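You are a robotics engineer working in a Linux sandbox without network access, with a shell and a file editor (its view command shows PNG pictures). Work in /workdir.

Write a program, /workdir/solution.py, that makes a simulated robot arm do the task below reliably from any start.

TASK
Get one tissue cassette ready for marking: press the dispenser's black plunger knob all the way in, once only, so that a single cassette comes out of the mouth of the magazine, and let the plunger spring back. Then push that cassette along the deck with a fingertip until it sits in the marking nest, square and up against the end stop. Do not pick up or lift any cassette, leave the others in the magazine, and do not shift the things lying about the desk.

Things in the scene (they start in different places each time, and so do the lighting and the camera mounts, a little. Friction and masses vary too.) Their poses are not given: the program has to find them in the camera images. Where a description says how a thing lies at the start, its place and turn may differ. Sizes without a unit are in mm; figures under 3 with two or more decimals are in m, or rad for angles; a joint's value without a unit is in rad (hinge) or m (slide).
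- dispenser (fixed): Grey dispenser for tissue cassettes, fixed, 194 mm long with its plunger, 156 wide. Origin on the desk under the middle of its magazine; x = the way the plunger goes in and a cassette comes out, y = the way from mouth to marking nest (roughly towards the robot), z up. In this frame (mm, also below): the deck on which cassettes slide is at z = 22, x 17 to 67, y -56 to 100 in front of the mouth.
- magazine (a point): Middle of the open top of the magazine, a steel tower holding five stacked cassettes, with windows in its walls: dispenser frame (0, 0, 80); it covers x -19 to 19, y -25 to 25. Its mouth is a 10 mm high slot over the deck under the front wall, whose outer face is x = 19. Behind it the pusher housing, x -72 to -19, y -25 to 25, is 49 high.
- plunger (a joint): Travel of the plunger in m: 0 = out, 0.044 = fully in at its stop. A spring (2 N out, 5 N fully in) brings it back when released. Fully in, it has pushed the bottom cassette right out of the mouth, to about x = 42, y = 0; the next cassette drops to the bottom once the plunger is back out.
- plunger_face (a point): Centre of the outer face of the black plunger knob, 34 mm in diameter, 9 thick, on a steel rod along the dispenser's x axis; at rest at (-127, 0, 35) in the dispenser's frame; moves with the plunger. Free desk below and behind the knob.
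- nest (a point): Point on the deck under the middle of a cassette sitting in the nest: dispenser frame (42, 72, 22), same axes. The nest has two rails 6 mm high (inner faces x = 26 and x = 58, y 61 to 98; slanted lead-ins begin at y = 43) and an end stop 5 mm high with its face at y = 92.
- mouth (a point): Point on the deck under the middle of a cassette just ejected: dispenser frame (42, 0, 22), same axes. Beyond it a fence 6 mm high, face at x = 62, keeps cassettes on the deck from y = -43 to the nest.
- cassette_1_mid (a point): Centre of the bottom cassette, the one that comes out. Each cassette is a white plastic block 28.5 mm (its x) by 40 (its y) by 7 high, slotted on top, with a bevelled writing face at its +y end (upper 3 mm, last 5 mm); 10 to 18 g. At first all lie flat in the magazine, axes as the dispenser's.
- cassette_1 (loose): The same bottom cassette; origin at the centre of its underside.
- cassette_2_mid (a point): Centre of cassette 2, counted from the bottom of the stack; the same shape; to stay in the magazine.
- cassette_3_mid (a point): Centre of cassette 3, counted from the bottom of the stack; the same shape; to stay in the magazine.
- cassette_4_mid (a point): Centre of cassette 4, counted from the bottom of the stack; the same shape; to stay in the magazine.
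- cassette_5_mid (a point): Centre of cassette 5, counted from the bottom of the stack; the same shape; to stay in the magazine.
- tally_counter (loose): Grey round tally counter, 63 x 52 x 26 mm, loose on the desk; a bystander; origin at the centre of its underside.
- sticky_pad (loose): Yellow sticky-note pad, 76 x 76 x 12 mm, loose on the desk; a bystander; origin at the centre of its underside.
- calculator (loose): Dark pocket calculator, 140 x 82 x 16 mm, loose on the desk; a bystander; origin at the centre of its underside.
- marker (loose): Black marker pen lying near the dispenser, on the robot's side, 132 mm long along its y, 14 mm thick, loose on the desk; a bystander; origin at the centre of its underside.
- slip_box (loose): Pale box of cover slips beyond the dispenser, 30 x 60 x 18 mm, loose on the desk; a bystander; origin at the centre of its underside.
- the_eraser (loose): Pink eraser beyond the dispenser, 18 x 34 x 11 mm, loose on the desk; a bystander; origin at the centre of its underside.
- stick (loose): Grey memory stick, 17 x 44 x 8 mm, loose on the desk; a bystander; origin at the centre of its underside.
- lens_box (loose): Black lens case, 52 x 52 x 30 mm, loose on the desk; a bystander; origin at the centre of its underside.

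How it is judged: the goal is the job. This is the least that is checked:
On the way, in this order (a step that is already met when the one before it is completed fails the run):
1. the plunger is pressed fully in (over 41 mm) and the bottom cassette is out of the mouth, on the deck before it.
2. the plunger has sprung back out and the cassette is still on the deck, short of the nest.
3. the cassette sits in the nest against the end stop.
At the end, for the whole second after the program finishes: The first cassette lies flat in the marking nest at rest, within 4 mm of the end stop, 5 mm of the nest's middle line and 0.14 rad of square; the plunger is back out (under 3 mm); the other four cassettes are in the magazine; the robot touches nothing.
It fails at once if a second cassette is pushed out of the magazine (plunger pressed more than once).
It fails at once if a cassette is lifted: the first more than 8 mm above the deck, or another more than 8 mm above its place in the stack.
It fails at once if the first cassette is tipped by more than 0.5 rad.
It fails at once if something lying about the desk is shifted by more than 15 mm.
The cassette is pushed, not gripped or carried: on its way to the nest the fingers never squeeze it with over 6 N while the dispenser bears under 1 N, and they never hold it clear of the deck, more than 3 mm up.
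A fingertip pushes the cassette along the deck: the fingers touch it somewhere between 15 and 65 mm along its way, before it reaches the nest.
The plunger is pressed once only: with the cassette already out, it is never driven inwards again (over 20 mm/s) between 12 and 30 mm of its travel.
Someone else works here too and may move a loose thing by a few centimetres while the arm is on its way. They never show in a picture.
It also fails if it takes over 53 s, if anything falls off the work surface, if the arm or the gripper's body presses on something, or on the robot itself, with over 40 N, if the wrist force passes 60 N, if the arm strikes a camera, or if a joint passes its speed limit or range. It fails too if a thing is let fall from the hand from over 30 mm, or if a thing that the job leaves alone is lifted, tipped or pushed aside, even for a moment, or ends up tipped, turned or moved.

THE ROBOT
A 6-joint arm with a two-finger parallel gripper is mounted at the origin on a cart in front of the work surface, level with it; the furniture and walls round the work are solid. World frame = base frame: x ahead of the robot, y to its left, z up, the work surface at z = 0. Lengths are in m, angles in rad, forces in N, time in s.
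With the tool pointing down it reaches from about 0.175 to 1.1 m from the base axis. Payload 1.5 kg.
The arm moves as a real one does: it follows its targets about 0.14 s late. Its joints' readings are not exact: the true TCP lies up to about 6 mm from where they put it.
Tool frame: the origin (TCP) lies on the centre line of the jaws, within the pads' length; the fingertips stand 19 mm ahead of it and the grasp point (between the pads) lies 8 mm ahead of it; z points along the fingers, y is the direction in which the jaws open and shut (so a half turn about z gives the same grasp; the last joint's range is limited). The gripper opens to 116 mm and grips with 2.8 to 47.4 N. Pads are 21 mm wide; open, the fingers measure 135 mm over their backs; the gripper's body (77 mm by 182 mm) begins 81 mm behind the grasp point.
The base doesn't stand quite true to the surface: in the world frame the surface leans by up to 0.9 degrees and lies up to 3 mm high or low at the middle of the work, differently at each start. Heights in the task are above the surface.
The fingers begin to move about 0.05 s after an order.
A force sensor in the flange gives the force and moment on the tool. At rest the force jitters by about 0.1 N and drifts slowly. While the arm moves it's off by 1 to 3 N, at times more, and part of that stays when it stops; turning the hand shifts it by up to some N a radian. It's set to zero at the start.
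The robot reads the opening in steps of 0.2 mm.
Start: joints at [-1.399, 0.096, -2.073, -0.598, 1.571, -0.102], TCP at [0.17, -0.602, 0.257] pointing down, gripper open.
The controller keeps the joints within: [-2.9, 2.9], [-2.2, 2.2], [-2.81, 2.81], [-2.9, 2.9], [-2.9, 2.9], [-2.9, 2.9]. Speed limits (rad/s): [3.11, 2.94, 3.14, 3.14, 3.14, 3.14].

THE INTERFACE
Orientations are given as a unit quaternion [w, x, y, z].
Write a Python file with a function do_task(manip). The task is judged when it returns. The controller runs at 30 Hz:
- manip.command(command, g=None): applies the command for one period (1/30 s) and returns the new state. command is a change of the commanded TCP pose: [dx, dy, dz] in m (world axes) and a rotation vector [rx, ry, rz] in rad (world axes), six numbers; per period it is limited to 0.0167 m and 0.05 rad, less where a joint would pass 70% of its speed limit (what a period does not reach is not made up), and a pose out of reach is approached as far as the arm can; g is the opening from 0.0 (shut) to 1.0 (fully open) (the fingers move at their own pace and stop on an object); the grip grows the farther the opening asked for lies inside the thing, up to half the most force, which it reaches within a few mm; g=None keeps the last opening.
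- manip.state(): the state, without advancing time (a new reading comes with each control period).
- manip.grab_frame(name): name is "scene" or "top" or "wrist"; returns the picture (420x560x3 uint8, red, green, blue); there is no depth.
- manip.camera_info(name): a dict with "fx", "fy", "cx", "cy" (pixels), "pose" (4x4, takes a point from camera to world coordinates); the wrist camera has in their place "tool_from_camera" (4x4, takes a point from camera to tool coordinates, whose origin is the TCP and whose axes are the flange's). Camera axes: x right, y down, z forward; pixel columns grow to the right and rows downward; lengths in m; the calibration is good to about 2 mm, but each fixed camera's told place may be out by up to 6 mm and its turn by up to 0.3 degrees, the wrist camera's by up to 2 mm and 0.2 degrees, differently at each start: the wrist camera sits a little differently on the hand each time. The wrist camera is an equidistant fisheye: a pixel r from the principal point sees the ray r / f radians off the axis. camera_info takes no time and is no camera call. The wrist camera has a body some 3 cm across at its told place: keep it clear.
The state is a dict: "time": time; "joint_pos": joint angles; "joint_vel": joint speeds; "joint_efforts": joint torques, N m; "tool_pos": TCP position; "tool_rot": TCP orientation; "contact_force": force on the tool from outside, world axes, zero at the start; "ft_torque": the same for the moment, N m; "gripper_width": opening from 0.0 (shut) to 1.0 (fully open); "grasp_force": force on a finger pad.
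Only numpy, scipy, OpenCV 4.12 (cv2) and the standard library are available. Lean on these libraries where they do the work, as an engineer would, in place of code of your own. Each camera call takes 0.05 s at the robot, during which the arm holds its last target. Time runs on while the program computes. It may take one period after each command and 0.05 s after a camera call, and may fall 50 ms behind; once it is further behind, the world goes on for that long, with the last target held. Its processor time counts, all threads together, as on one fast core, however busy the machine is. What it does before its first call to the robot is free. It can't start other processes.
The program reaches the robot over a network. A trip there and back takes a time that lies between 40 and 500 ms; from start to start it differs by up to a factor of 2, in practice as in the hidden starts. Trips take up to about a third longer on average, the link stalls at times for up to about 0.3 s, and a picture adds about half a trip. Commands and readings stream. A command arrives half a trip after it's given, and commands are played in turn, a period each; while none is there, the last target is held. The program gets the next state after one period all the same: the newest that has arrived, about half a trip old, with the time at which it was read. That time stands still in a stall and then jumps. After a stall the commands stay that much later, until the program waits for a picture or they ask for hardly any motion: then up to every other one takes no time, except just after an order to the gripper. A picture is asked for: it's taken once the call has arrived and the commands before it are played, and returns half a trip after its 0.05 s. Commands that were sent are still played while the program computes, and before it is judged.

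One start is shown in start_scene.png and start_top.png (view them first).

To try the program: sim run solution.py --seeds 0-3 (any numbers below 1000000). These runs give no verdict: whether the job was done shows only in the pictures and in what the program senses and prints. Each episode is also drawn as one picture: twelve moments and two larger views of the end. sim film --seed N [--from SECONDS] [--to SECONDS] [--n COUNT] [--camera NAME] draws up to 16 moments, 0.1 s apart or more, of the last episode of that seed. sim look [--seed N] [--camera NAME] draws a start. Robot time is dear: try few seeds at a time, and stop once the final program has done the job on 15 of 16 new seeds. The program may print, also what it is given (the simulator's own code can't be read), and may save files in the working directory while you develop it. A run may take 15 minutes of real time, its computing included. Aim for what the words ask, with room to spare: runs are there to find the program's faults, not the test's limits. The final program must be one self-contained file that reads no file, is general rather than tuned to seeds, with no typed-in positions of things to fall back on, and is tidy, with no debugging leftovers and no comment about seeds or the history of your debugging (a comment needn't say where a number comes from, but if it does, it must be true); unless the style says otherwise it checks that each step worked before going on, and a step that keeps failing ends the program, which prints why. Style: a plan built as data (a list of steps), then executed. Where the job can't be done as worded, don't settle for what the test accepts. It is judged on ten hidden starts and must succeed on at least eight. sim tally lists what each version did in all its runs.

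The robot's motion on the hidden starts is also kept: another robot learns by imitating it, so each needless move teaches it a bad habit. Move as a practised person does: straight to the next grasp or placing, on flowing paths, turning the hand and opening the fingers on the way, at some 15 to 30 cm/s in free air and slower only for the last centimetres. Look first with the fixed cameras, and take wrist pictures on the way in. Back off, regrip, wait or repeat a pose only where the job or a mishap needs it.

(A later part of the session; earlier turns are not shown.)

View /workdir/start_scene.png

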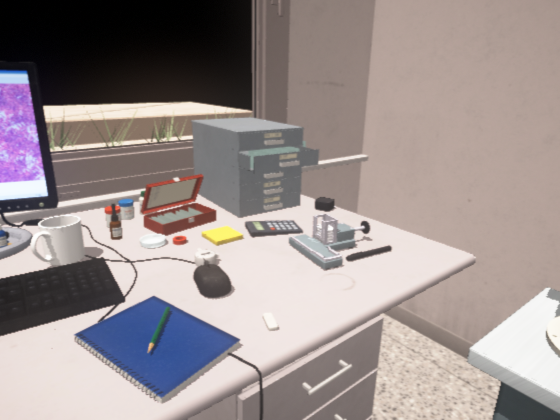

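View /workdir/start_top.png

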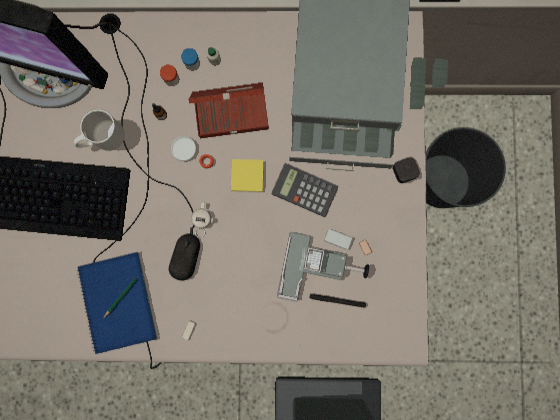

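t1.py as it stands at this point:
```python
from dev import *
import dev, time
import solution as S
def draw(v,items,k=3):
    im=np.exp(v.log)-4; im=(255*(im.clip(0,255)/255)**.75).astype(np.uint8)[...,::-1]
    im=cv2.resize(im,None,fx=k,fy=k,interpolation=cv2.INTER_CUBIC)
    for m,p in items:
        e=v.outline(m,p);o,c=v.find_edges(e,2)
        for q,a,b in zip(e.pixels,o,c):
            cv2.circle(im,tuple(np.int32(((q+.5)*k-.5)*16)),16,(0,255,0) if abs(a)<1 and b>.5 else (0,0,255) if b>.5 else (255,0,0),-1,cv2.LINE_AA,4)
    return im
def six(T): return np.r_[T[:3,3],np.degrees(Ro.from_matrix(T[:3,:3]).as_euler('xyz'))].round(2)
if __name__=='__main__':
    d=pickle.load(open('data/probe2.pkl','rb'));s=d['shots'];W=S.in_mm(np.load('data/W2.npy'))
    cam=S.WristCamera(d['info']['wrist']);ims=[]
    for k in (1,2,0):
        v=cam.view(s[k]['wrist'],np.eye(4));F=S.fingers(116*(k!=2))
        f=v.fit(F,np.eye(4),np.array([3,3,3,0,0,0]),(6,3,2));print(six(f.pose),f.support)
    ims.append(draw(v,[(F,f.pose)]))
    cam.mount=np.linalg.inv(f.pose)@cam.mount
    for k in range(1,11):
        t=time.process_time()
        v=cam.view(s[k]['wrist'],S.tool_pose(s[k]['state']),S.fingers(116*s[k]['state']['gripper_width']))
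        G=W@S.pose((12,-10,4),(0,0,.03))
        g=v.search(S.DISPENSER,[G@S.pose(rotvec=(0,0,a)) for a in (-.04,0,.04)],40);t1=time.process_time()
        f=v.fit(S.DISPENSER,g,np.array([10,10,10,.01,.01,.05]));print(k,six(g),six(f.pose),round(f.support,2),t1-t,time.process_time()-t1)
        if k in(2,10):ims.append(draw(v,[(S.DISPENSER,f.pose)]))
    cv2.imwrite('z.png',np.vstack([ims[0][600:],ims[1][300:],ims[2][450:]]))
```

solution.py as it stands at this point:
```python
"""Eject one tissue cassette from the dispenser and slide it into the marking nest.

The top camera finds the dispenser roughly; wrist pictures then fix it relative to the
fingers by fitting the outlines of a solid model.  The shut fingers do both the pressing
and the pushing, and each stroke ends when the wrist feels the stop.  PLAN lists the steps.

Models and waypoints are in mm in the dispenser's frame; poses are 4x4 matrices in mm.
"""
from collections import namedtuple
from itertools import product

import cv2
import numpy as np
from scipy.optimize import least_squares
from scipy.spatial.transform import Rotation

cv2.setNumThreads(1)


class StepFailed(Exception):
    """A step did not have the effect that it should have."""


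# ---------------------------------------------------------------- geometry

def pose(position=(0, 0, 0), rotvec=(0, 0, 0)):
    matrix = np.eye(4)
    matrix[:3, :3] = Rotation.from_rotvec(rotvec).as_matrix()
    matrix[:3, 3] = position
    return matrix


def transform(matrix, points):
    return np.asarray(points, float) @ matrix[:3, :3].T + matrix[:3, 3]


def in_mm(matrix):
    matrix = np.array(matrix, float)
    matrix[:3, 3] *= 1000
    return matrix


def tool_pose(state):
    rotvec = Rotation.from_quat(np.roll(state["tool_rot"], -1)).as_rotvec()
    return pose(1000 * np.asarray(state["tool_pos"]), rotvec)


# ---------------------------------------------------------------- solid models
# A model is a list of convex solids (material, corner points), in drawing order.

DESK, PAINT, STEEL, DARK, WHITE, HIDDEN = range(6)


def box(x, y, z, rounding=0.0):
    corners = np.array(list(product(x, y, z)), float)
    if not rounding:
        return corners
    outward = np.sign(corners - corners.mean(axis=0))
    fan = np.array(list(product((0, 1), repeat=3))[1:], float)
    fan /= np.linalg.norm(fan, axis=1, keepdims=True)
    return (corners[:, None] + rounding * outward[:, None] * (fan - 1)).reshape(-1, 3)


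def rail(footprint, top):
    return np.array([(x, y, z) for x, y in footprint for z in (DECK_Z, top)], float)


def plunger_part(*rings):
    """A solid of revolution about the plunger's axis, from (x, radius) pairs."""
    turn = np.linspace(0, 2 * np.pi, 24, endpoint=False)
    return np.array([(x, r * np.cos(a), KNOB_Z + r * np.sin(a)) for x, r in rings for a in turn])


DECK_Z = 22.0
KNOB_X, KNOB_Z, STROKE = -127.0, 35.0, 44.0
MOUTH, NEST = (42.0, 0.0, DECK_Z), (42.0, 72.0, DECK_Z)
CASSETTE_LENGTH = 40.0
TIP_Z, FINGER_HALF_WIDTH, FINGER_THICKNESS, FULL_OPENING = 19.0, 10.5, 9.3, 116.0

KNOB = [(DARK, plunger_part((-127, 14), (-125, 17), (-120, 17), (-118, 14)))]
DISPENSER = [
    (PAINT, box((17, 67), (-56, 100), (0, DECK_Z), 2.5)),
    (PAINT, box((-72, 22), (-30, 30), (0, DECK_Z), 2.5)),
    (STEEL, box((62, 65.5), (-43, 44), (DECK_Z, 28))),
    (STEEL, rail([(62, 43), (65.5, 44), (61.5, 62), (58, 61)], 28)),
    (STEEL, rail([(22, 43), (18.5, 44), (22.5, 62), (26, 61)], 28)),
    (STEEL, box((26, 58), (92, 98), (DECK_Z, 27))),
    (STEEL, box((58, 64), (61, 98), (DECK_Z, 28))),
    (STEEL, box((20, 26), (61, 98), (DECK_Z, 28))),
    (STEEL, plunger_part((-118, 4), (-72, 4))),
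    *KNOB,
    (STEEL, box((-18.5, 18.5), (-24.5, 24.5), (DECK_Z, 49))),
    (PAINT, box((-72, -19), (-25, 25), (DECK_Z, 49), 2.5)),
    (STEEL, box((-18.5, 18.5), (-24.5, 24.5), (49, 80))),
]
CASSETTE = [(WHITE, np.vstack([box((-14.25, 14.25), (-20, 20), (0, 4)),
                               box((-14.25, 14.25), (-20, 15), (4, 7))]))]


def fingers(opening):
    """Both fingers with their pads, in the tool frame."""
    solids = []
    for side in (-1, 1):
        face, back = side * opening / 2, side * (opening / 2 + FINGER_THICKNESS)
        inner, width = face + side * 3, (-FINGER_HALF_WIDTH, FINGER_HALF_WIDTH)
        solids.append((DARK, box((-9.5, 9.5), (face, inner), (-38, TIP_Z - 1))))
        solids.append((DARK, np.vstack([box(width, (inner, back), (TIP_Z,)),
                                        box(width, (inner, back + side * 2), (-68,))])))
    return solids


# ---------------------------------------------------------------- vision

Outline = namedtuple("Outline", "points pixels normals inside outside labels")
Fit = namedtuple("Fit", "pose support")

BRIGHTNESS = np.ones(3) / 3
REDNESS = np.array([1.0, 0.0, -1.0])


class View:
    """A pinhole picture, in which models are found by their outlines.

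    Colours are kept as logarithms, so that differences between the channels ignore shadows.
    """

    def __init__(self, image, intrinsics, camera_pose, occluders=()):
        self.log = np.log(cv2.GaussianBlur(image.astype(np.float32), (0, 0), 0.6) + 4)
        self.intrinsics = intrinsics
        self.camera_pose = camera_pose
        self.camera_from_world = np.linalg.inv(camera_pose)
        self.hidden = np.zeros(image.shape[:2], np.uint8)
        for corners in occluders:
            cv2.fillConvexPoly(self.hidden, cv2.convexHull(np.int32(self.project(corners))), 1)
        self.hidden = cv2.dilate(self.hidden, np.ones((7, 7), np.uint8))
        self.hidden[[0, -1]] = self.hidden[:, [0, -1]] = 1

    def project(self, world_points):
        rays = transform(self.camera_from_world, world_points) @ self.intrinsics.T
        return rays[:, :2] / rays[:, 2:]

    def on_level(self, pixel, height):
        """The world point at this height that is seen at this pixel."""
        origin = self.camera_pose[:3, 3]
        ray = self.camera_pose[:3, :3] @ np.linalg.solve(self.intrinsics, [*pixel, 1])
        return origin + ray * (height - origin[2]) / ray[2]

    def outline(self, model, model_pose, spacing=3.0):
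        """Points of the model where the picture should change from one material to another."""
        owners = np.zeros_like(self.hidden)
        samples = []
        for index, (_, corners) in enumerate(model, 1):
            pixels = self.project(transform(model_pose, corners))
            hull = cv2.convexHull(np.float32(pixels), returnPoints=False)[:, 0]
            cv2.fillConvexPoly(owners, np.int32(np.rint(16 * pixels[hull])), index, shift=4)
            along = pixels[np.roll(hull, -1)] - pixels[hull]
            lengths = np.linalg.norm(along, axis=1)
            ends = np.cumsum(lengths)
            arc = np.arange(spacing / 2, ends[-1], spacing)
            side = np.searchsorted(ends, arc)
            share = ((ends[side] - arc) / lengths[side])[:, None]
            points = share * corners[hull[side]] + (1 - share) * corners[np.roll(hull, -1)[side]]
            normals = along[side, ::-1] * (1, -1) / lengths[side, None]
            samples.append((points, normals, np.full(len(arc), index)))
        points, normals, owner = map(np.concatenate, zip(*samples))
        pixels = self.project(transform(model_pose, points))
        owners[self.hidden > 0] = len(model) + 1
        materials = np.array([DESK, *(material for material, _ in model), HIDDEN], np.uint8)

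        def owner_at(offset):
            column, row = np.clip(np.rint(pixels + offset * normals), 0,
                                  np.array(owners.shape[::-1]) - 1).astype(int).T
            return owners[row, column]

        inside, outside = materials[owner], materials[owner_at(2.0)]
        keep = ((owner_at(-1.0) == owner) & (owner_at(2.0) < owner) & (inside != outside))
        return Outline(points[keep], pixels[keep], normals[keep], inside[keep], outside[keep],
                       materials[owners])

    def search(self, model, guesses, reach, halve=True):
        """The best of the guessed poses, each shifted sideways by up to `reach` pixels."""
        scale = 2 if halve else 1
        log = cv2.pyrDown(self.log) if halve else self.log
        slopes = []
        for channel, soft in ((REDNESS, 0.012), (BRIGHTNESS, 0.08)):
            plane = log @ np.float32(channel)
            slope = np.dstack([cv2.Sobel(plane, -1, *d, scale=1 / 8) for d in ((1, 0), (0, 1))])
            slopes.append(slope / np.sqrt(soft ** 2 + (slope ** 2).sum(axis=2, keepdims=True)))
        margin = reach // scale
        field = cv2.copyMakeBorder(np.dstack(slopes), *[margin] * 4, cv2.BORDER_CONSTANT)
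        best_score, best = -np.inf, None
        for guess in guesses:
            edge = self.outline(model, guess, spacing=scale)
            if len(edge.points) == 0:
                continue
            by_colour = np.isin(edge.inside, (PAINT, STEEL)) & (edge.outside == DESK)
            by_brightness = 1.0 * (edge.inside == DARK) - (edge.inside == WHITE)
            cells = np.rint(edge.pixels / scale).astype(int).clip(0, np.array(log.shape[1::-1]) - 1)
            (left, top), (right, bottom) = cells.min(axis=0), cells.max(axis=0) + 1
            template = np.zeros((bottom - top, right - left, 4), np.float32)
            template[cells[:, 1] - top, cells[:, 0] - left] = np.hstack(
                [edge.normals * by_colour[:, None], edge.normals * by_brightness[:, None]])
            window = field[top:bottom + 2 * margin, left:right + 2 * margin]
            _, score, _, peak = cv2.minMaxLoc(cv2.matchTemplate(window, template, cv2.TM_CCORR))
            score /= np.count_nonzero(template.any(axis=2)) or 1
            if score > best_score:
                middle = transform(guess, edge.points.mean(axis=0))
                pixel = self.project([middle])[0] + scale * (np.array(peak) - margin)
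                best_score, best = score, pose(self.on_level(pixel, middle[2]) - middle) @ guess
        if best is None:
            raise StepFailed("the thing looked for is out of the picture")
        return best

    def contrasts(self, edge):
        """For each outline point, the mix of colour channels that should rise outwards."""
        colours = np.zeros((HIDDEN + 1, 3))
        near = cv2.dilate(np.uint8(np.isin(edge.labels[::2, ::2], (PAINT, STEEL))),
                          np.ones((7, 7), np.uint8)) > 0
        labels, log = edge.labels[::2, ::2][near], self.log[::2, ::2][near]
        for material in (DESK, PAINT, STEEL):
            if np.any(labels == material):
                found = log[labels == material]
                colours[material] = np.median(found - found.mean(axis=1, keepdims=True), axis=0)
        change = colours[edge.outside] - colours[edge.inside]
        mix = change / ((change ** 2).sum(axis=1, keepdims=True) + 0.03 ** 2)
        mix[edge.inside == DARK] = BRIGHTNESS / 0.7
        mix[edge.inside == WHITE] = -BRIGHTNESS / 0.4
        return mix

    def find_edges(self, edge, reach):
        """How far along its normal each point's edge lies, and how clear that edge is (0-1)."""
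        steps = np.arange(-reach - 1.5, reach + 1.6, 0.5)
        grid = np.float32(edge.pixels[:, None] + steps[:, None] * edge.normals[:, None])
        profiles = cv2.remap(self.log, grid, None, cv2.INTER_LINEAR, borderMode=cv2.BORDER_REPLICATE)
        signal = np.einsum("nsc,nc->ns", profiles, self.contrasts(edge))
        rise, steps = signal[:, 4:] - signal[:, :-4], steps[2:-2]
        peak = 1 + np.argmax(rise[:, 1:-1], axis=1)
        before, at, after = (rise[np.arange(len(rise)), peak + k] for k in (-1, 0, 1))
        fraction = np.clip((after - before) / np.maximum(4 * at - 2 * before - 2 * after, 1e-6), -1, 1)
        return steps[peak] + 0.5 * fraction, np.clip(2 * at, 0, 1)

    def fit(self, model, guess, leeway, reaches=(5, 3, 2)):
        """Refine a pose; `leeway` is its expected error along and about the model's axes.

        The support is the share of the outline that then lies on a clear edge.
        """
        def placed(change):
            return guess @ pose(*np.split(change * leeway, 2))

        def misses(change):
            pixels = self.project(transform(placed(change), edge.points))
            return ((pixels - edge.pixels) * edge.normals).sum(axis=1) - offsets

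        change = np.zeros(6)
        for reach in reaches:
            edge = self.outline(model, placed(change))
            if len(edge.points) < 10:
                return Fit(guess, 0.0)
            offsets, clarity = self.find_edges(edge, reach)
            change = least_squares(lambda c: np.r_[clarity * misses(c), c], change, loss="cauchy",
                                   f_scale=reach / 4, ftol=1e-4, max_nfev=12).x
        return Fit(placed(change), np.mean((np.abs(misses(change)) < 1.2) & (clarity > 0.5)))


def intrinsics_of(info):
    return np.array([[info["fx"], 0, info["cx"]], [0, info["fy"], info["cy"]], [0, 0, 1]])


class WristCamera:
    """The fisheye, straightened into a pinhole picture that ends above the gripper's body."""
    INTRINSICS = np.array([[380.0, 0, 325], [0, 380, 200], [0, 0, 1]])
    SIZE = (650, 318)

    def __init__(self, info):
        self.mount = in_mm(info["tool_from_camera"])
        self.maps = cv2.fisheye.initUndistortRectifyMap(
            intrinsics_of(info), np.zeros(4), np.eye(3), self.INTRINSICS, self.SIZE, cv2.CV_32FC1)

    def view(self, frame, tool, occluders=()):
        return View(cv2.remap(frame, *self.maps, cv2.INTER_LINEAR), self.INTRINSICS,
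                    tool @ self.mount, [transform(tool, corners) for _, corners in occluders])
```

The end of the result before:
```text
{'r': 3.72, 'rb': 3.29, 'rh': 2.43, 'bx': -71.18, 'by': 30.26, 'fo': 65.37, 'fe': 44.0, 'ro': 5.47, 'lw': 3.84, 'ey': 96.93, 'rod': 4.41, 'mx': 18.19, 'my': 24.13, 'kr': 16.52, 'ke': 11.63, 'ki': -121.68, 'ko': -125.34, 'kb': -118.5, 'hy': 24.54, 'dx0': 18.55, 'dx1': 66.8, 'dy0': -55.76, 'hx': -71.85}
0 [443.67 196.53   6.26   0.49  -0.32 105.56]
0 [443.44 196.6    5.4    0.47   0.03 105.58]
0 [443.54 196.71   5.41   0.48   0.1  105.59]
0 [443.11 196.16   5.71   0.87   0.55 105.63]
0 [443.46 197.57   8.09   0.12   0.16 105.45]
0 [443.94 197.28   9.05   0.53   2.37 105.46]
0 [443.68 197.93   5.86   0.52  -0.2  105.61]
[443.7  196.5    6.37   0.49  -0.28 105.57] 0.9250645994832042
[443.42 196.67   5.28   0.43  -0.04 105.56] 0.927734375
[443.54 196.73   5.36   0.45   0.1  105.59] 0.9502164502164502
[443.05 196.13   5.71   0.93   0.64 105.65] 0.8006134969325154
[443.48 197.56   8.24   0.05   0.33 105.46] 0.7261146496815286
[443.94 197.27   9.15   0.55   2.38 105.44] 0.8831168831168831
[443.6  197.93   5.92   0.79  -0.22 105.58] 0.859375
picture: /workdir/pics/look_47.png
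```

```bash
cd /workdir; python3 - <<'E'
s=open('solution.py').read()
a=s.index('KNOB = [');b=s.index('CASSETTE = [')
s=s[:a]+'''KNOB = [(DARK, plunger_part((-127, 12), (-125.3, 16.5), (-121.7, 16.5), (-118.5, 12)))]
DISPENSER = [
    (PAINT, box((18.5, 67), (-56, 100), (0, DECK_Z), 3.7)),
    (PAINT, box((-71.2, 22), (-30.2, 30.2), (0, DECK_Z), 3.3)),
    (STEEL, box((62, 65.4), (-43, 44), (DECK_Z, 28))),
    (STEEL, rail([(62, 43), (65.8, 44), (61.8, 62), (58, 61)], 28)),
    (STEEL, rail([(22, 43), (18.2, 44), (22.2, 62), (26, 61)], 28)),
    (STEEL, box((26, 58), (92, 97), (DECK_Z, 27))),
    (STEEL, box((58, 63.5), (61, 98), (DECK_Z, 28))),
    (STEEL, box((20.5, 26), (61, 98), (DECK_Z, 28))),
    (STEEL, plunger_part((-118, 4.4), (-75, 4.4))),
    *KNOB,
    (STEEL, box((-18.2, 18.2), (-24.2, 24.2), (DECK_Z, 49))),
    (PAINT, box((-72, -19), (-24.6, 24.6), (DECK_Z, 49), 2.5)),
    (STEEL, box((-18.2, 18.2), (-24.2, 24.2), (49, 80))),
]
'''+s[b:]
s+='''

# ---------------------------------------------------------------- motion

PERIOD = 1 / 30
BLEND = np.hanning(12)[1:-1] / np.hanning(12).sum()

# The jaws shut along the plunger's axis.  The hand leans towards the robot, which keeps the
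# wrist camera away from the furniture behind the dispenser and bears the cassette downwards.
LEAN = np.radians(10)
HAND = (Rotation.from_euler("x", -LEAN) * Rotation.from_euler("xz", (np.pi, -np.pi / 2))).as_rotvec()
TCP_FROM_TIP = pose((0, 0, -TIP_Z))


class Arm:
    """Streams smooth fingertip paths and keeps track of the pose commanded."""

    def __init__(self, manip):
        self.manip = manip
        self.target = tool_pose(manip.state())

    def follow(self, frame, path, grip=None):
        """Pass through (x, y, z, speed) waypoints of `frame`, yielding the state each period."""
        goals = [frame @ pose(waypoint[:3], HAND) @ TCP_FROM_TIP for waypoint in path]
        corners = np.array([self.target[:3, 3]] + [goal[:3, 3] for goal in goals])
        durations = np.linalg.norm(np.diff(corners, axis=0), axis=1) / [w[3] for w in path]
        times = np.r_[0, np.cumsum(durations)]
        ticks = np.arange(0, times[-1] + 2 * PERIOD, PERIOD)
        turn = Rotation.from_matrix(goals[-1][:3, :3] @ self.target[:3, :3].T).as_rotvec()
        turned = np.outer(times / max(times[-1], 1e-9), turn)
        steps = [np.convolve(np.diff(np.interp(ticks, times, axis)), BLEND)
                 for axis in np.hstack([corners, turned]).T]
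        for step in np.transpose(steps):
            self.target[:3, :3] = Rotation.from_rotvec(step[3:]).as_matrix() @ self.target[:3, :3]
            self.target[:3, 3] += step[:3]
            yield self.manip.command(np.r_[step[:3] / 1000, step[3:]], grip)

    def hold(self, seconds):
        for _ in range(round(seconds / PERIOD)):
            yield self.manip.command(np.zeros(6))


# ---------------------------------------------------------------- steps

class Job:
    """What is known so far, and the actions that the plan is made of."""
    MIN_SUPPORT = 0.5

    def __init__(self, manip):
        self.manip = manip
        self.arm = Arm(manip)
        self.wrist = WristCamera(manip.camera_info("wrist"))
        self.dispenser = None
        self.cassette = pose(MOUTH)
        self.view = None

    def require(self, fit, what):
        if fit.support < self.MIN_SUPPORT:
            raise StepFailed(f"{what} not recognised ({fit.support:.0%} of its outline found)")
        return fit.pose

    def calibrate_wrist_camera(self):
        """Correct the camera's mount by where it sees the open fingers."""
        view = self.wrist.view(self.manip.grab_frame("wrist"), np.eye(4))
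        model = fingers(FULL_OPENING * self.manip.state()["gripper_width"])
        fit = view.fit(model, np.eye(4), (2, 2, 2, 0, 0, 0), reaches=(7, 3, 2))
        self.wrist.mount = np.linalg.inv(self.require(fit, "fingers")) @ self.wrist.mount

    def find_dispenser(self):
        """Search the top picture for the dispenser, its y axis roughly towards the robot."""
        info = self.manip.camera_info("top")
        view = View(self.manip.grab_frame("top"), intrinsics_of(info), in_mm(info["pose"]))
        middle = view.on_level((info["cx"], info["cy"]), 0)
        guesses = [pose(middle, (0, 0, yaw)) for yaw in np.radians(np.arange(45, 136, 5))]
        found = view.search(DISPENSER, guesses, reach=200)
        fit = view.fit(DISPENSER, found, (10, 10, 0, 0, 0, 0.1), reaches=(3, 2))
        self.dispenser = self.require(fit, "dispenser")

    def sight_dispenser(self, leeway):
        """Take a wrist picture and refit the dispenser, thought to be within `leeway` mm."""
        list(self.arm.hold(0.1))
        frame = self.manip.grab_frame("wrist")
        state = self.manip.state()
        self.view = self.wrist.view(frame, tool_pose(state),
                                    fingers(FULL_OPENING * state["gripper_width"]))
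        guesses = [self.dispenser @ pose(rotvec=(0, 0, yaw)) for yaw in (-0.04, 0, 0.04)]
        found = self.view.search(DISPENSER, guesses, reach=round(1.5 * leeway))
        fit = self.view.fit(DISPENSER, found, (10, 10, 10, 0.005, 0.005, 0.05))
        self.dispenser = self.require(fit, "dispenser")

    def sight_cassette(self, near):
        """Find the cassette on the deck in the last wrist picture."""
        guesses = [self.dispenser @ pose(near, (0, 0, yaw)) for yaw in (-0.2, -0.1, 0, 0.1, 0.2)]
        found = self.view.search(CASSETTE, guesses, reach=16)
        fit = self.view.fit(CASSETTE, found, (5, 5, 0, 0, 0, 0.1), reaches=(3, 2))
        self.cassette = np.linalg.inv(self.dispenser) @ self.require(fit, "cassette")
        print("cassette", self.cassette[:3, 3], fit.support)

    def move(self, path, grip=None):
        list(self.arm.follow(self.dispenser, path, grip))

    def wait(self, t):
        list(self.arm.hold(t))


PLAN = [
    ("calibrate the wrist camera", Job.calibrate_wrist_camera, {}),
    ("find the dispenser", Job.find_dispenser, {}),
    ("fly in", Job.move, dict(path=[(-150, 30, 120, 280)], grip=0.0)),
    ("sight", Job.sight_dispenser, dict(leeway=35)),
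    ("press", Job.move, dict(path=[(-150, 0, 50, 180), (-146, 0, 34, 120), (-96, 0, 34, 60), (-90, 0, 34, 4)])),
    ("wait", Job.wait, dict(t=0.7)),
    ("release", Job.move, dict(path=[(-144, 0, 36, 110), (-135, 0, 85, 200), (-60, 0, 112, 220), (10, 0, 110, 220)])),
    ("sight", Job.sight_dispenser, dict(leeway=8)),
    ("cassette", Job.sight_cassette, dict(near=MOUTH)),
    ("down", Job.move, dict(path=[(42, -39, 92, 180), (42, -39, 40, 150), (42, -39, 27, 50), (42, -39, 22, 3)])),
    ("wait", Job.wait, dict(t=0.7)),
    ("push", Job.move, dict(path=[(42, -39, 27, 50), (42, 37, 27, 60), (42, 43, 27, 4)])),
    ("wait", Job.wait, dict(t=0.7)),
    ("withdraw", Job.move, dict(path=[(42, 33, 30, 60), (42, 40, 60, 150), (42, 90, 110, 200)])),
    ("sight", Job.sight_dispenser, dict(leeway=8)),
    ("cassette", Job.sight_cassette, dict(near=NEST)),
]


def do_task(manip):
    job = Job(manip)
    for name, action, arguments in PLAN:
        action(job, **arguments)
'''
open('solution.py','w').write(s)
E
cat > rec.py <<'E'

# ---- development recorder
import pickle as _pk, time as _tm
_do=do_task
class _Rec:
    def __init__(s,m): s.m=m; s.log=[]; s.shots=[]; s.fits=[]; s.job=None
    def command(s,c,g=None):
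        st=s.m.command(c,g); s.log.append((s.job.arm.target.copy(),s.job.dispenser,st)); return st
    def state(s): return s.m.state()
    def camera_info(s,n): return s.m.camera_info(n)
    def grab_frame(s,n):
        f=s.m.grab_frame(n); s.shots.append((n,f,s.m.state(),len(s.log))); return f
def do_task(m):
    r=_Rec(m); i0=Job.__init__; f0=View.fit
    def init(j,*a): i0(j,*a); r.job=j
    def fit(v,model,*a,**k):
        f=f0(v,model,*a,**k); r.fits.append((len(r.shots)-1,len(model),f.pose,float(f.support))); return f
    Job.__init__=init; View.fit=fit
    try: _do(r)
    finally:
        Job.__init__=i0; View.fit=f0
        print('supports',[round(f[3],2) for f in r.fits],'mount',r.fits[0][2][:3,3].round(2),'cassette',r.job.cassette[:3,3].round(1),round(float(np.arctan2(r.job.cassette[1,0],r.job.cassette[0,0])),3))
        n=f"data/r_{int(_tm.time()*1000)}.pkl"; print(n)
        _pk.dump(dict(log=r.log,shots=r.shots,fits=r.fits,mount=r.job.wrist.mount,info={k:m.camera_info(k) for k in('top','wrist')}),open(n,'wb'))
E
cat > t2.py <<'E'
from t1 import *
d=pickle.load(open('data/probe2.pkl','rb'))
class M:
    def state(s):return d['shots'][0]['state']
    def camera_info(s,n):return d['info'][n]
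    def grab_frame(s,n):return s.f
f0=S.View.fit
def fit(v,*a,**k):
    f=f0(v,*a,**k);M.last=(v,f);return f
S.View.fit=fit
ims=[]
for n in ['start_top.png']+[f'pics/look_{k}.png' for k in [1,2,3]+list(range(6,48))]:
    m=M();m.f=cv2.imread(n)[...,::-1];j=S.Job(m);t=time.process_time()
    try:j.find_dispenser()
    except S.StepFailed as e:print(e)
    v,f=M.last;print(n,six(f.pose)[[0,1,5]],round(f.support,2),round(time.process_time()-t,2))
    c=v.project([f.pose[:3,3]])[0].astype(int)*2
    ims.append(cv2.getRectSubPix(draw(v,[(S.DISPENSER,f.pose)],2),(220,190),(int(c[0])+25,int(c[1])+15)))
ims+=[ims[0]*0]*2
cv2.imwrite('z.png',np.vstack([np.hstack(ims[i:i+8]) for i in range(0,48,8)]))
E
OMP_NUM_THREADS=1 python3 t2.py
```

View /workdir/z.png

```text
start_top.png [513.92  60.76  77.93] 0.88 0.21
pics/look_1.png [435.32 205.   105.74] 0.72 0.2
pics/look_2.png [558.59 -29.67  77.13] 0.87 0.2
pics/look_3.png [581.91  62.77  92.74] 0.84 0.2
pics/look_6.png [491.29 176.31  76.41] 0.81 0.21
pics/look_7.png [486.2   36.58  83.48] 0.62 0.2
pics/look_8.png [472.69   6.04  84.06] 0.87 0.2
pics/look_9.png [598.89  90.51  80.68] 0.75 0.19
pics/look_10.png [518.92  68.66 100.84] 0.88 0.19
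pics/look_11.png [635.9   48.84  98.86] 0.75 0.18
pics/look_12.png [513.77 158.4   79.21] 0.66 0.18
pics/look_13.png [423.45  65.06  72.62] 0.92 0.19
pics/look_14.png [524.2  160.25  76.81] 0.77 0.18
pics/look_15.png [553.37 113.85  82.  ] 0.83 0.18
pics/look_16.png [530.23  88.97 103.16] 0.84 0.18
pics/look_17.png [544.52 156.69  73.94] 0.89 0.17
pics/look_18.png [548.25 142.04  84.52] 0.75 0.18
pics/look_19.png [537.67  73.72  85.84] 0.76 0.18
pics/look_20.png [510.09 163.78  75.97] 0.73 0.18
pics/look_21.png [574.99  72.12  75.95] 0.77 0.17
pics/look_22.png [493.38 198.37  91.23] 0.86 0.17
pics/look_23.png [549.7  162.95  74.12] 0.78 0.17
pics/look_24.png [502.84  79.95  94.17] 0.79 0.18
pics/look_25.png [573.47 138.89  74.42] 0.89 0.18
pics/look_26.png [496.76 152.59  89.36] 0.72 0.18
pics/look_27.png [499.18 -11.28  84.19] 0.8 0.17
pics/look_28.png [463.46 172.05  96.99] 0.82 0.17
pics/look_29.png [535.16 130.4   82.13] 0.65 0.17
pics/look_30.png [484.25 257.12  74.49] 0.81 0.18
pics/look_31.png [496.72  10.    81.56] 0.6 0.17
pics/look_32.png [495.34 149.31  91.6 ] 0.85 0.17
pics/look_33.png [540.53  88.49  88.6 ] 0.72 0.17
pics/look_34.png [570.45  36.26  83.59] 0.8 0.18
pics/look_35.png [529.41 209.32  81.18] 0.77 0.19
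pics/look_36.png [538.7   94.08  96.23] 0.76 0.18
pics/look_37.png [605.78  50.79 104.78] 0.67 0.18
pics/look_38.png [547.51 159.9   86.55] 0.72 0.18
pics/look_39.png [495.62  35.76  95.67] 0.71 0.18
pics/look_40.png [591.99  19.96  93.87] 0.85 0.18
pics/look_41.png [587.56  54.92  83.84] 0.73 0.18
pics/look_42.png [557.99 129.93  72.65] 0.86 0.18
pics/look_43.png [429.73 167.43 100.21] 0.85 0.18
pics/look_44.png [548.77 155.61  94.55] 0.82 0.18
pics/look_45.png [528.5   49.49 102.36] 0.78 0.18
pics/look_46.png [500.56  93.46 106.28] 0.83 0.17
pics/look_47.png [462.68 146.81 100.93] 0.85 0.17
```

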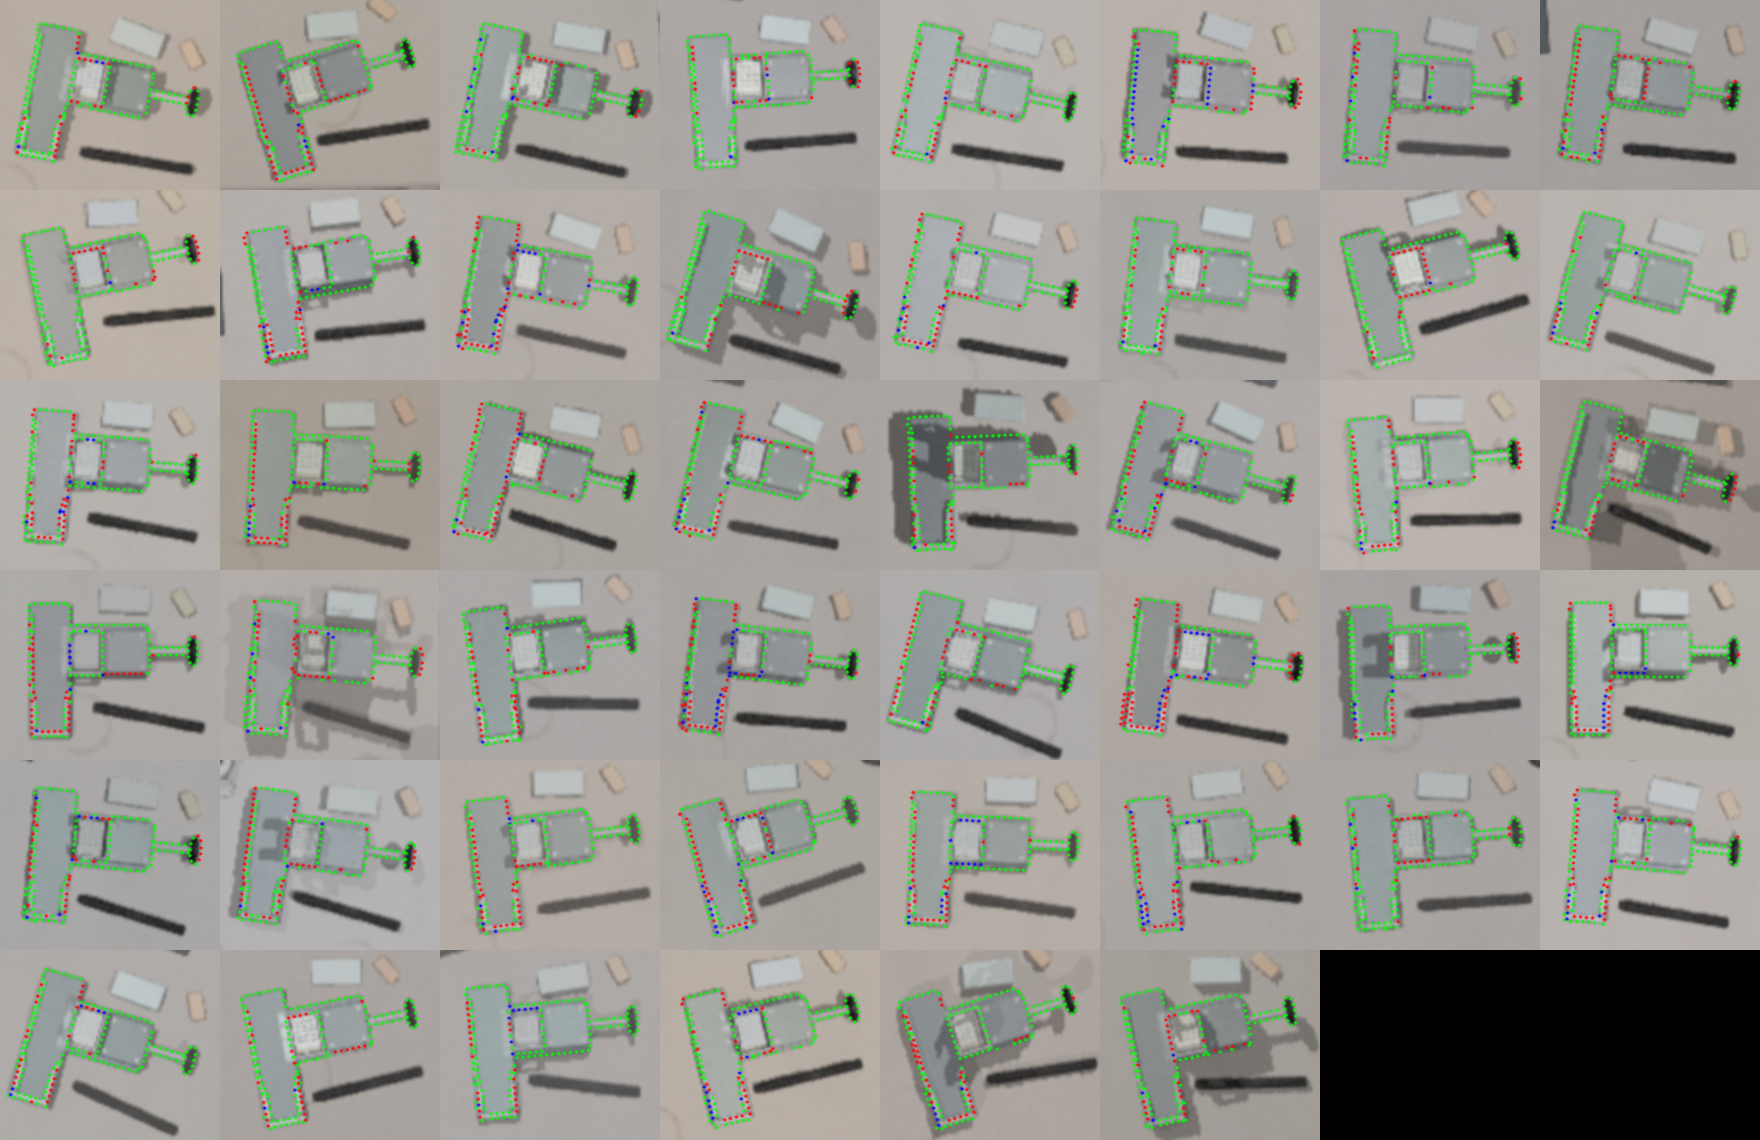

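```bash
cd /workdir; cat > an.py <<'E'
from t1 import *
import sys,glob
def load(n=-1):
    return pickle.load(open(sorted(glob.glob('data/r_*.pkl'))[n],'rb'))
def table(d):
    R=[]
    for tg,D,s in d['log']:
        Di=np.linalg.inv(D);tip=lambda T:(Di@T@S.pose((0,0,19)))[:3,3]
        R.append(np.r_[s['time'],tip(tg),tip(S.tool_pose(s)),Di[:3,:3]@s['contact_force']])
    return np.array(R)
def pics(d,k=2):
    cam=S.WristCamera(d['info']['wrist']);cam.mount=d['mount'];out=[]
    for i,(n,f,s,_) in enumerate(d['shots']):
        if n=='wrist' and i>0:
            v=cam.view(f,S.tool_pose(s),S.fingers(116*s['gripper_width']))
            out.append(draw(v,[(S.DISPENSER if L>3 else S.CASSETTE,P) for j,L,P,_ in d['fits'] if j==i],k))
    return out
if __name__=='__main__':
    d=load(int(sys.argv[1]));R=table(d);np.set_printoptions(precision=2)
    for f in d['fits']:print(f[0],six(f[2]),round(f[3],2))
    for i,r in enumerate(R):
        if i%3==0 and r[3]<40:print(i,r)
    cv2.imwrite('z.png',np.vstack(pics(d)))
E
cat solution.py rec.py > dev_run.py; sim run dev_run.py --seeds 1; python3 an.py -1
```

View /workdir/z.png

```text
seed 1: ran (19.99 s, 0.36 s of it while the program computed)
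  peaks (forces smoothed over 0.04 s; joint_speed as a share of its limit): {'wrist_N': 21.31, 'joint_speed': 0.29}
  printed:
    cassette [41.6947582   0.16528793 22.        ] 0.9365079365079365
    cassette [42.01296496 72.02026699 22.        ] 0.9795918367346939
    supports [0.98, 0.75, 0.91, 0.86, 0.94, 0.71, 0.98] mount [-0.57 -2.02 -0.33] cassette [42. 72. 22.] 0.002
    data/r_1799221747424.pkl
seed 1 drawn, picture: /workdir/pics/film_3_1.png
1 run
0 [-0.57 -2.02 -0.33  0.    0.    0.  ] 0.98
1 [435.34 205.14  -0.     0.     0.   105.62] 0.75
2 [444.52 197.07   5.37   0.38   0.12 105.69] 0.91
3 [444.02 198.4    5.37   0.06  -0.19 105.54] 0.86
3 [432.73 238.47  27.51   0.06  -0.19 105.26] 0.94
4 [442.53 197.66   6.43   0.46  -0.17 105.5 ] 0.71
4 [362.09 218.89  29.13   0.46  -0.17 105.59] 0.98
111 [   4.42 -143.76   -0.1    35.79 -148.58    6.18   59.77    4.11   -1.69    1.39]
114 [   4.53 -138.22   -0.1    34.05 -148.01    1.6    45.5     4.98   -2.4     0.59]
117 [   4.62 -132.24   -0.09   34.02 -144.96    0.89   37.45    4.46   -2.43    0.48]
120 [   4.72 -126.24   -0.09   34.02 -139.91    0.16   34.84    4.76   -1.83    0.58]
123 [   4.83 -120.24   -0.08   34.01 -134.79   -1.23   35.53    2.27    0.44   -0.28]
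126 [   4.92 -114.24   -0.08   34.01 -129.46   -2.22   35.91    1.52    1.44   -1.21]
129 [   5.03 -108.24   -0.07   34.01 -122.96   -2.93   36.2     0.67    1.14   -0.25]
132 [   5.11 -102.31   -0.07   34.01 -117.67   -2.83   36.26    0.6    -3.19   -1.18]
135 [   5.22  -97.66   -0.07   34.01 -110.99   -2.79   36.27    0.64   -5.68   -1.08]
138 [   5.32  -95.71   -0.06   34.01 -105.16   -2.86   36.29   -0.03   -5.05    0.05]
141 [  5.42 -95.2   -0.06  34.01 -99.95  -2.91  36.28  -0.35  -5.03  -0.11]
144 [  5.53 -94.8   -0.05  34.01 -97.32  -2.94  36.27  -0.46  -5.1    0.96]
147 [  5.63 -94.4   -0.05  34.01 -96.28  -2.95  36.27  -0.21  -4.82   1.31]
150 [  5.72 -94.01  -0.04  34.01 -95.93  -2.96  36.26  -0.27  -4.26   1.33]
153 [  5.82 -93.61  -0.04  34.01 -95.56  -2.97  36.27  -0.44  -4.15   1.46]
156 [  5.92 -93.21  -0.03  34.01 -95.17  -2.99  36.26  -0.33  -3.83   1.56]
159 [  6.03 -92.81  -0.03  34.01 -94.79  -2.98  36.26  -0.51  -3.67   1.63]
162 [  6.12 -92.41  -0.03  34.   -94.41  -3.    36.26  -0.45  -3.83   1.99]
165 [  6.22 -92.01  -0.02  34.   -94.01  -3.    36.26  -0.28  -3.65   2.26]
168 [  6.33 -91.61  -0.02  34.   -93.62  -3.02  36.26  -0.45  -3.36   2.2 ]
171 [  6.43 -91.21  -0.01  34.   -93.2   -3.01  36.25  -0.11  -3.52   2.65]
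174 [  6.53 -90.81  -0.01  34.   -92.82  -3.04  36.26  -0.42  -3.07   2.42]
177 [  6.61 -90.42  -0.    34.   -92.58  -3.04  36.26  -1.04  -3.25   2.64]
180 [  6.73 -90.12  -0.    34.   -92.54  -3.01  36.27  -3.2   -3.46   3.32]
183 [  6.83 -90.01  -0.    34.   -92.53  -2.99  36.28  -4.58  -3.97   3.4 ]
186 [  6.92 -90.     0.    34.   -92.51  -2.99  36.29  -5.3   -4.32   3.73]
189 [  7.03 -90.     0.    34.   -92.51  -2.97  36.28  -5.62  -4.18   3.91]
192 [  7.12 -90.     0.    34.   -92.51  -2.99  36.3   -5.8   -4.52   4.06]
195 [  7.22 -90.     0.    34.   -92.51  -2.99  36.29  -5.92  -4.52   3.87]
198 [  7.32 -90.     0.    34.   -92.51  -2.97  36.28  -5.93  -4.46   4.1 ]
201 [  7.41 -90.     0.    34.   -92.51  -2.97  36.28  -5.94  -4.41   3.94]
204 [  7.53 -90.     0.    34.   -92.5   -2.98  36.29  -5.66  -4.41   3.62]
207 [  7.63 -90.     0.    34.   -92.51  -2.97  36.28  -5.57  -4.53   3.81]
210 [  7.72 -90.93   0.    34.03 -92.51  -2.98  36.29  -5.84  -4.53   3.66]
213 [  7.83 -96.42   0.    34.24 -92.5   -2.98  36.28  -5.66  -4.6    3.92]
216 [   7.92 -106.49    0.     34.61  -92.5    -2.98   36.29   -5.81   -4.22    3.8 ]
219 [   8.03 -117.48   -0.     35.02  -94.82   -2.96   36.27    1.69   -5.53    1.86]
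222 [   8.12 -128.46   -0.     35.45 -101.97   -2.51   36.27    1.87   -6.13    1.09]
225 [   8.22 -137.82   -0.     38.   -111.96   -1.2    35.92    3.03   -4.37    1.84]
288 [ 10.56  41.93 -38.92  39.15  41.96 -39.08  67.19   4.68  -1.62   0.11]
291 [ 10.66  41.94 -38.93  33.02  42.01 -38.42  52.35   5.09  -1.37   0.78]
294 [ 10.76  41.94 -38.93  28.84  41.9  -37.75  40.42   5.62  -1.38  -0.22]
297 [ 10.86  41.94 -38.93  26.9   41.9  -37.99  33.54   5.67  -1.88   0.84]
300 [ 10.95  41.95 -38.94  26.45  41.93 -38.48  30.21   5.5   -2.01   0.96]
303 [ 11.06  41.95 -38.94  26.15  41.97 -38.76  28.23   5.36  -1.62   0.72]
306 [ 11.16  41.95 -38.95  25.85  42.   -39.01  27.8    5.29  -1.93   0.4 ]
309 [ 11.25  41.96 -38.95  25.55  42.01 -39.2   27.7    5.22  -1.83   0.87]
312 [ 11.36  41.96 -38.96  25.25  42.02 -39.24  27.35   5.18  -1.91   0.98]
315 [ 11.46  41.97 -38.96  24.95  42.   -39.16  26.86   5.16  -1.8    0.89]
318 [ 11.57  41.97 -38.96  24.65  42.14 -39.08  26.36   5.01  -1.76   0.44]
321 [ 11.66  41.97 -38.97  24.35  42.23 -39.03  25.99   4.89  -1.87   0.94]
324 [ 11.77  41.98 -38.97  24.06  42.32 -39.    25.62   5.01  -1.91   0.85]
327 [ 11.86  41.98 -38.98  23.76  42.38 -39.    25.33   5.06  -1.7    0.85]
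330 [ 11.96  41.98 -38.98  23.46  42.44 -38.98  25.02   4.92  -1.76   0.94]
333 [ 12.06  41.99 -38.98  23.16  42.49 -38.96  24.71   5.05  -1.8    1.01]
336 [ 12.16  41.99 -38.99  22.86  42.33 -39.    24.41   5.06  -1.99   0.83]
339 [ 12.27  41.99 -38.99  22.56  41.86 -39.11  24.09   5.13  -1.81   0.58]
342 [ 12.36  42.   -39.    22.27  41.65 -39.16  23.81   5.37  -1.78   1.16]
345 [ 12.47  42.   -39.    22.06  41.67 -39.25  23.65   5.16   2.61   6.9 ]
348 [ 12.56  42.   -39.    22.    41.67 -39.32  23.57   4.56   6.95  11.73]
351 [ 12.67  42.   -39.    22.    41.67 -39.37  23.52   4.23  11.02  16.01]
354 [ 12.76  42.   -39.    22.    41.69 -39.38  23.51   4.28  12.06  17.04]
357 [ 12.86  42.   -39.    22.    41.68 -39.37  23.49   4.08  12.5   17.26]
360 [ 12.96  42.   -39.    22.    41.68 -39.38  23.5    3.92  12.31  17.15]
363 [ 13.06  42.   -39.    22.    41.69 -39.38  23.5    3.92  12.59  17.18]
366 [ 13.16  42.   -39.    22.    41.68 -39.37  23.49   3.93  12.54  17.09]
369 [ 13.26  42.   -39.    22.    41.68 -39.37  23.49   4.11  12.43  17.12]
372 [ 13.36  42.   -39.    22.    41.67 -39.38  23.5    3.93  12.35  17.21]
375 [ 13.46  42.   -39.    22.42  41.68 -39.39  23.51   4.05  12.11  17.12]
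378 [ 13.55  42.   -38.49  24.5   41.69 -39.38  23.5    3.95  12.29  17.02]
381 [ 13.66  42.   -35.49  26.58  41.68 -39.38  23.5    4.11  12.4   17.15]
384 [ 13.76  42.   -30.    27.    41.71 -39.83  24.1    5.14  -2.53   1.29]
387 [ 13.85  42.   -24.    27.    41.77 -40.28  26.56   5.51  -2.53   0.22]
390 [ 13.97  42.   -18.    27.    41.13 -33.88  27.76   5.62  -1.99   0.68]
393 [ 14.06  42.   -12.    27.    40.29 -25.73  26.7    5.03  -2.17   0.66]
396 [ 14.16  42.    -6.    27.    39.59 -18.81  26.64   5.46  -2.36   1.22]
399 [ 14.26  42.     0.    27.    39.5  -13.14  27.17   4.6   -1.73   1.18]
402 [14.37 42.    6.   27.   40.32 -6.69 27.48  5.21 -1.77  0.67]
405 [14.46 42.   12.   27.   41.03 -1.11 27.61  5.9  -2.02  0.03]
408 [14.56 42.   18.   27.   41.37  4.98 27.69  5.78 -2.14  0.33]
411 [14.66 42.   24.   27.   41.55 11.01 27.74  5.14 -2.26  0.58]
414 [14.76 42.   29.97 27.   41.62 17.01 27.76  5.45 -2.46  0.41]
417 [14.86 42.   34.93 27.   41.63 23.   27.79  5.2  -2.18  1.03]
420 [14.96 42.   37.18 27.   41.62 28.92 27.79  4.88 -1.75  0.39]
423 [15.06 42.   37.73 27.   41.58 34.01 27.71  5.33 -2.14  0.61]
426 [15.17 42.   38.13 27.   41.57 36.99 27.65  5.01 -1.6   0.69]
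429 [15.27 42.   38.53 27.   41.57 37.61 27.76  5.34 -1.84  0.6 ]
432 [15.36 42.   38.93 27.   41.58 37.79 27.85  5.05 -2.05  0.44]
435 [15.46 42.   39.33 27.   41.56 38.2  27.84  4.93 -2.01  0.64]
438 [15.53 42.   39.73 27.   41.55 38.59 27.83  5.15 -2.05  0.4 ]
441 [15.66 42.   40.13 27.   41.54 39.19 27.82  5.16 -2.02  0.49]
444 [15.76 42.   40.53 27.   41.55 39.56 27.81  5.27 -1.97  0.36]
447 [15.85 42.   40.93 27.   41.55 39.87 27.82  5.25 -2.03  0.74]
450 [15.96 42.   41.33 27.   41.55 40.31 27.82  5.23 -1.65  0.72]
453 [16.06 42.   41.73 27.   41.55 40.74 27.8   4.91 -1.81  0.31]
456 [16.16 42.   42.13 27.   41.55 41.13 27.81  5.17 -1.84  0.47]
459 [16.26 42.   42.53 27.   41.53 41.36 27.93  4.95 -2.74  0.73]
462 [16.34 42.   42.86 27.   41.54 41.41 28.09  4.86 -3.49  0.57]
465 [16.47 42.   42.99 27.   41.55 41.5  28.34  4.89 -4.98  0.77]
468 [16.56 42.   43.   27.   41.55 41.57 28.52  4.81 -6.19  0.48]
471 [16.67 42.   43.   27.   41.56 41.63 28.63  4.75 -7.33  0.91]
474 [16.76 42.   43.   27.   41.55 41.62 28.66  4.68 -7.24  0.95]
477 [16.87 42.   43.   27.   41.55 41.64 28.66  4.6  -7.37  1.1 ]
480 [16.97 42.   43.   27.   41.56 41.62 28.67  4.68 -7.36  1.04]
483 [17.06 42.   43.   27.   41.56 41.62 28.66  4.63 -7.14  1.35]
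486 [17.17 42.   43.   27.   41.56 41.63 28.66  4.47 -7.    0.98]
489 [17.25 42.   43.   27.   41.56 41.62 28.67  4.74 -7.39  0.99]
492 [17.36 42.   42.84 27.05 41.57 41.64 28.67  4.73 -7.39  1.34]
495 [17.46 42.   40.94 27.62 41.55 41.62 28.67  4.67 -7.32  1.18]
498 [17.52 42.   36.93 29.95 41.56 41.63 28.67  4.68 -7.36  1.01]
501 [17.64 42.   35.44 37.62 41.58 41.56 28.89  4.84 -4.78  0.64]
```

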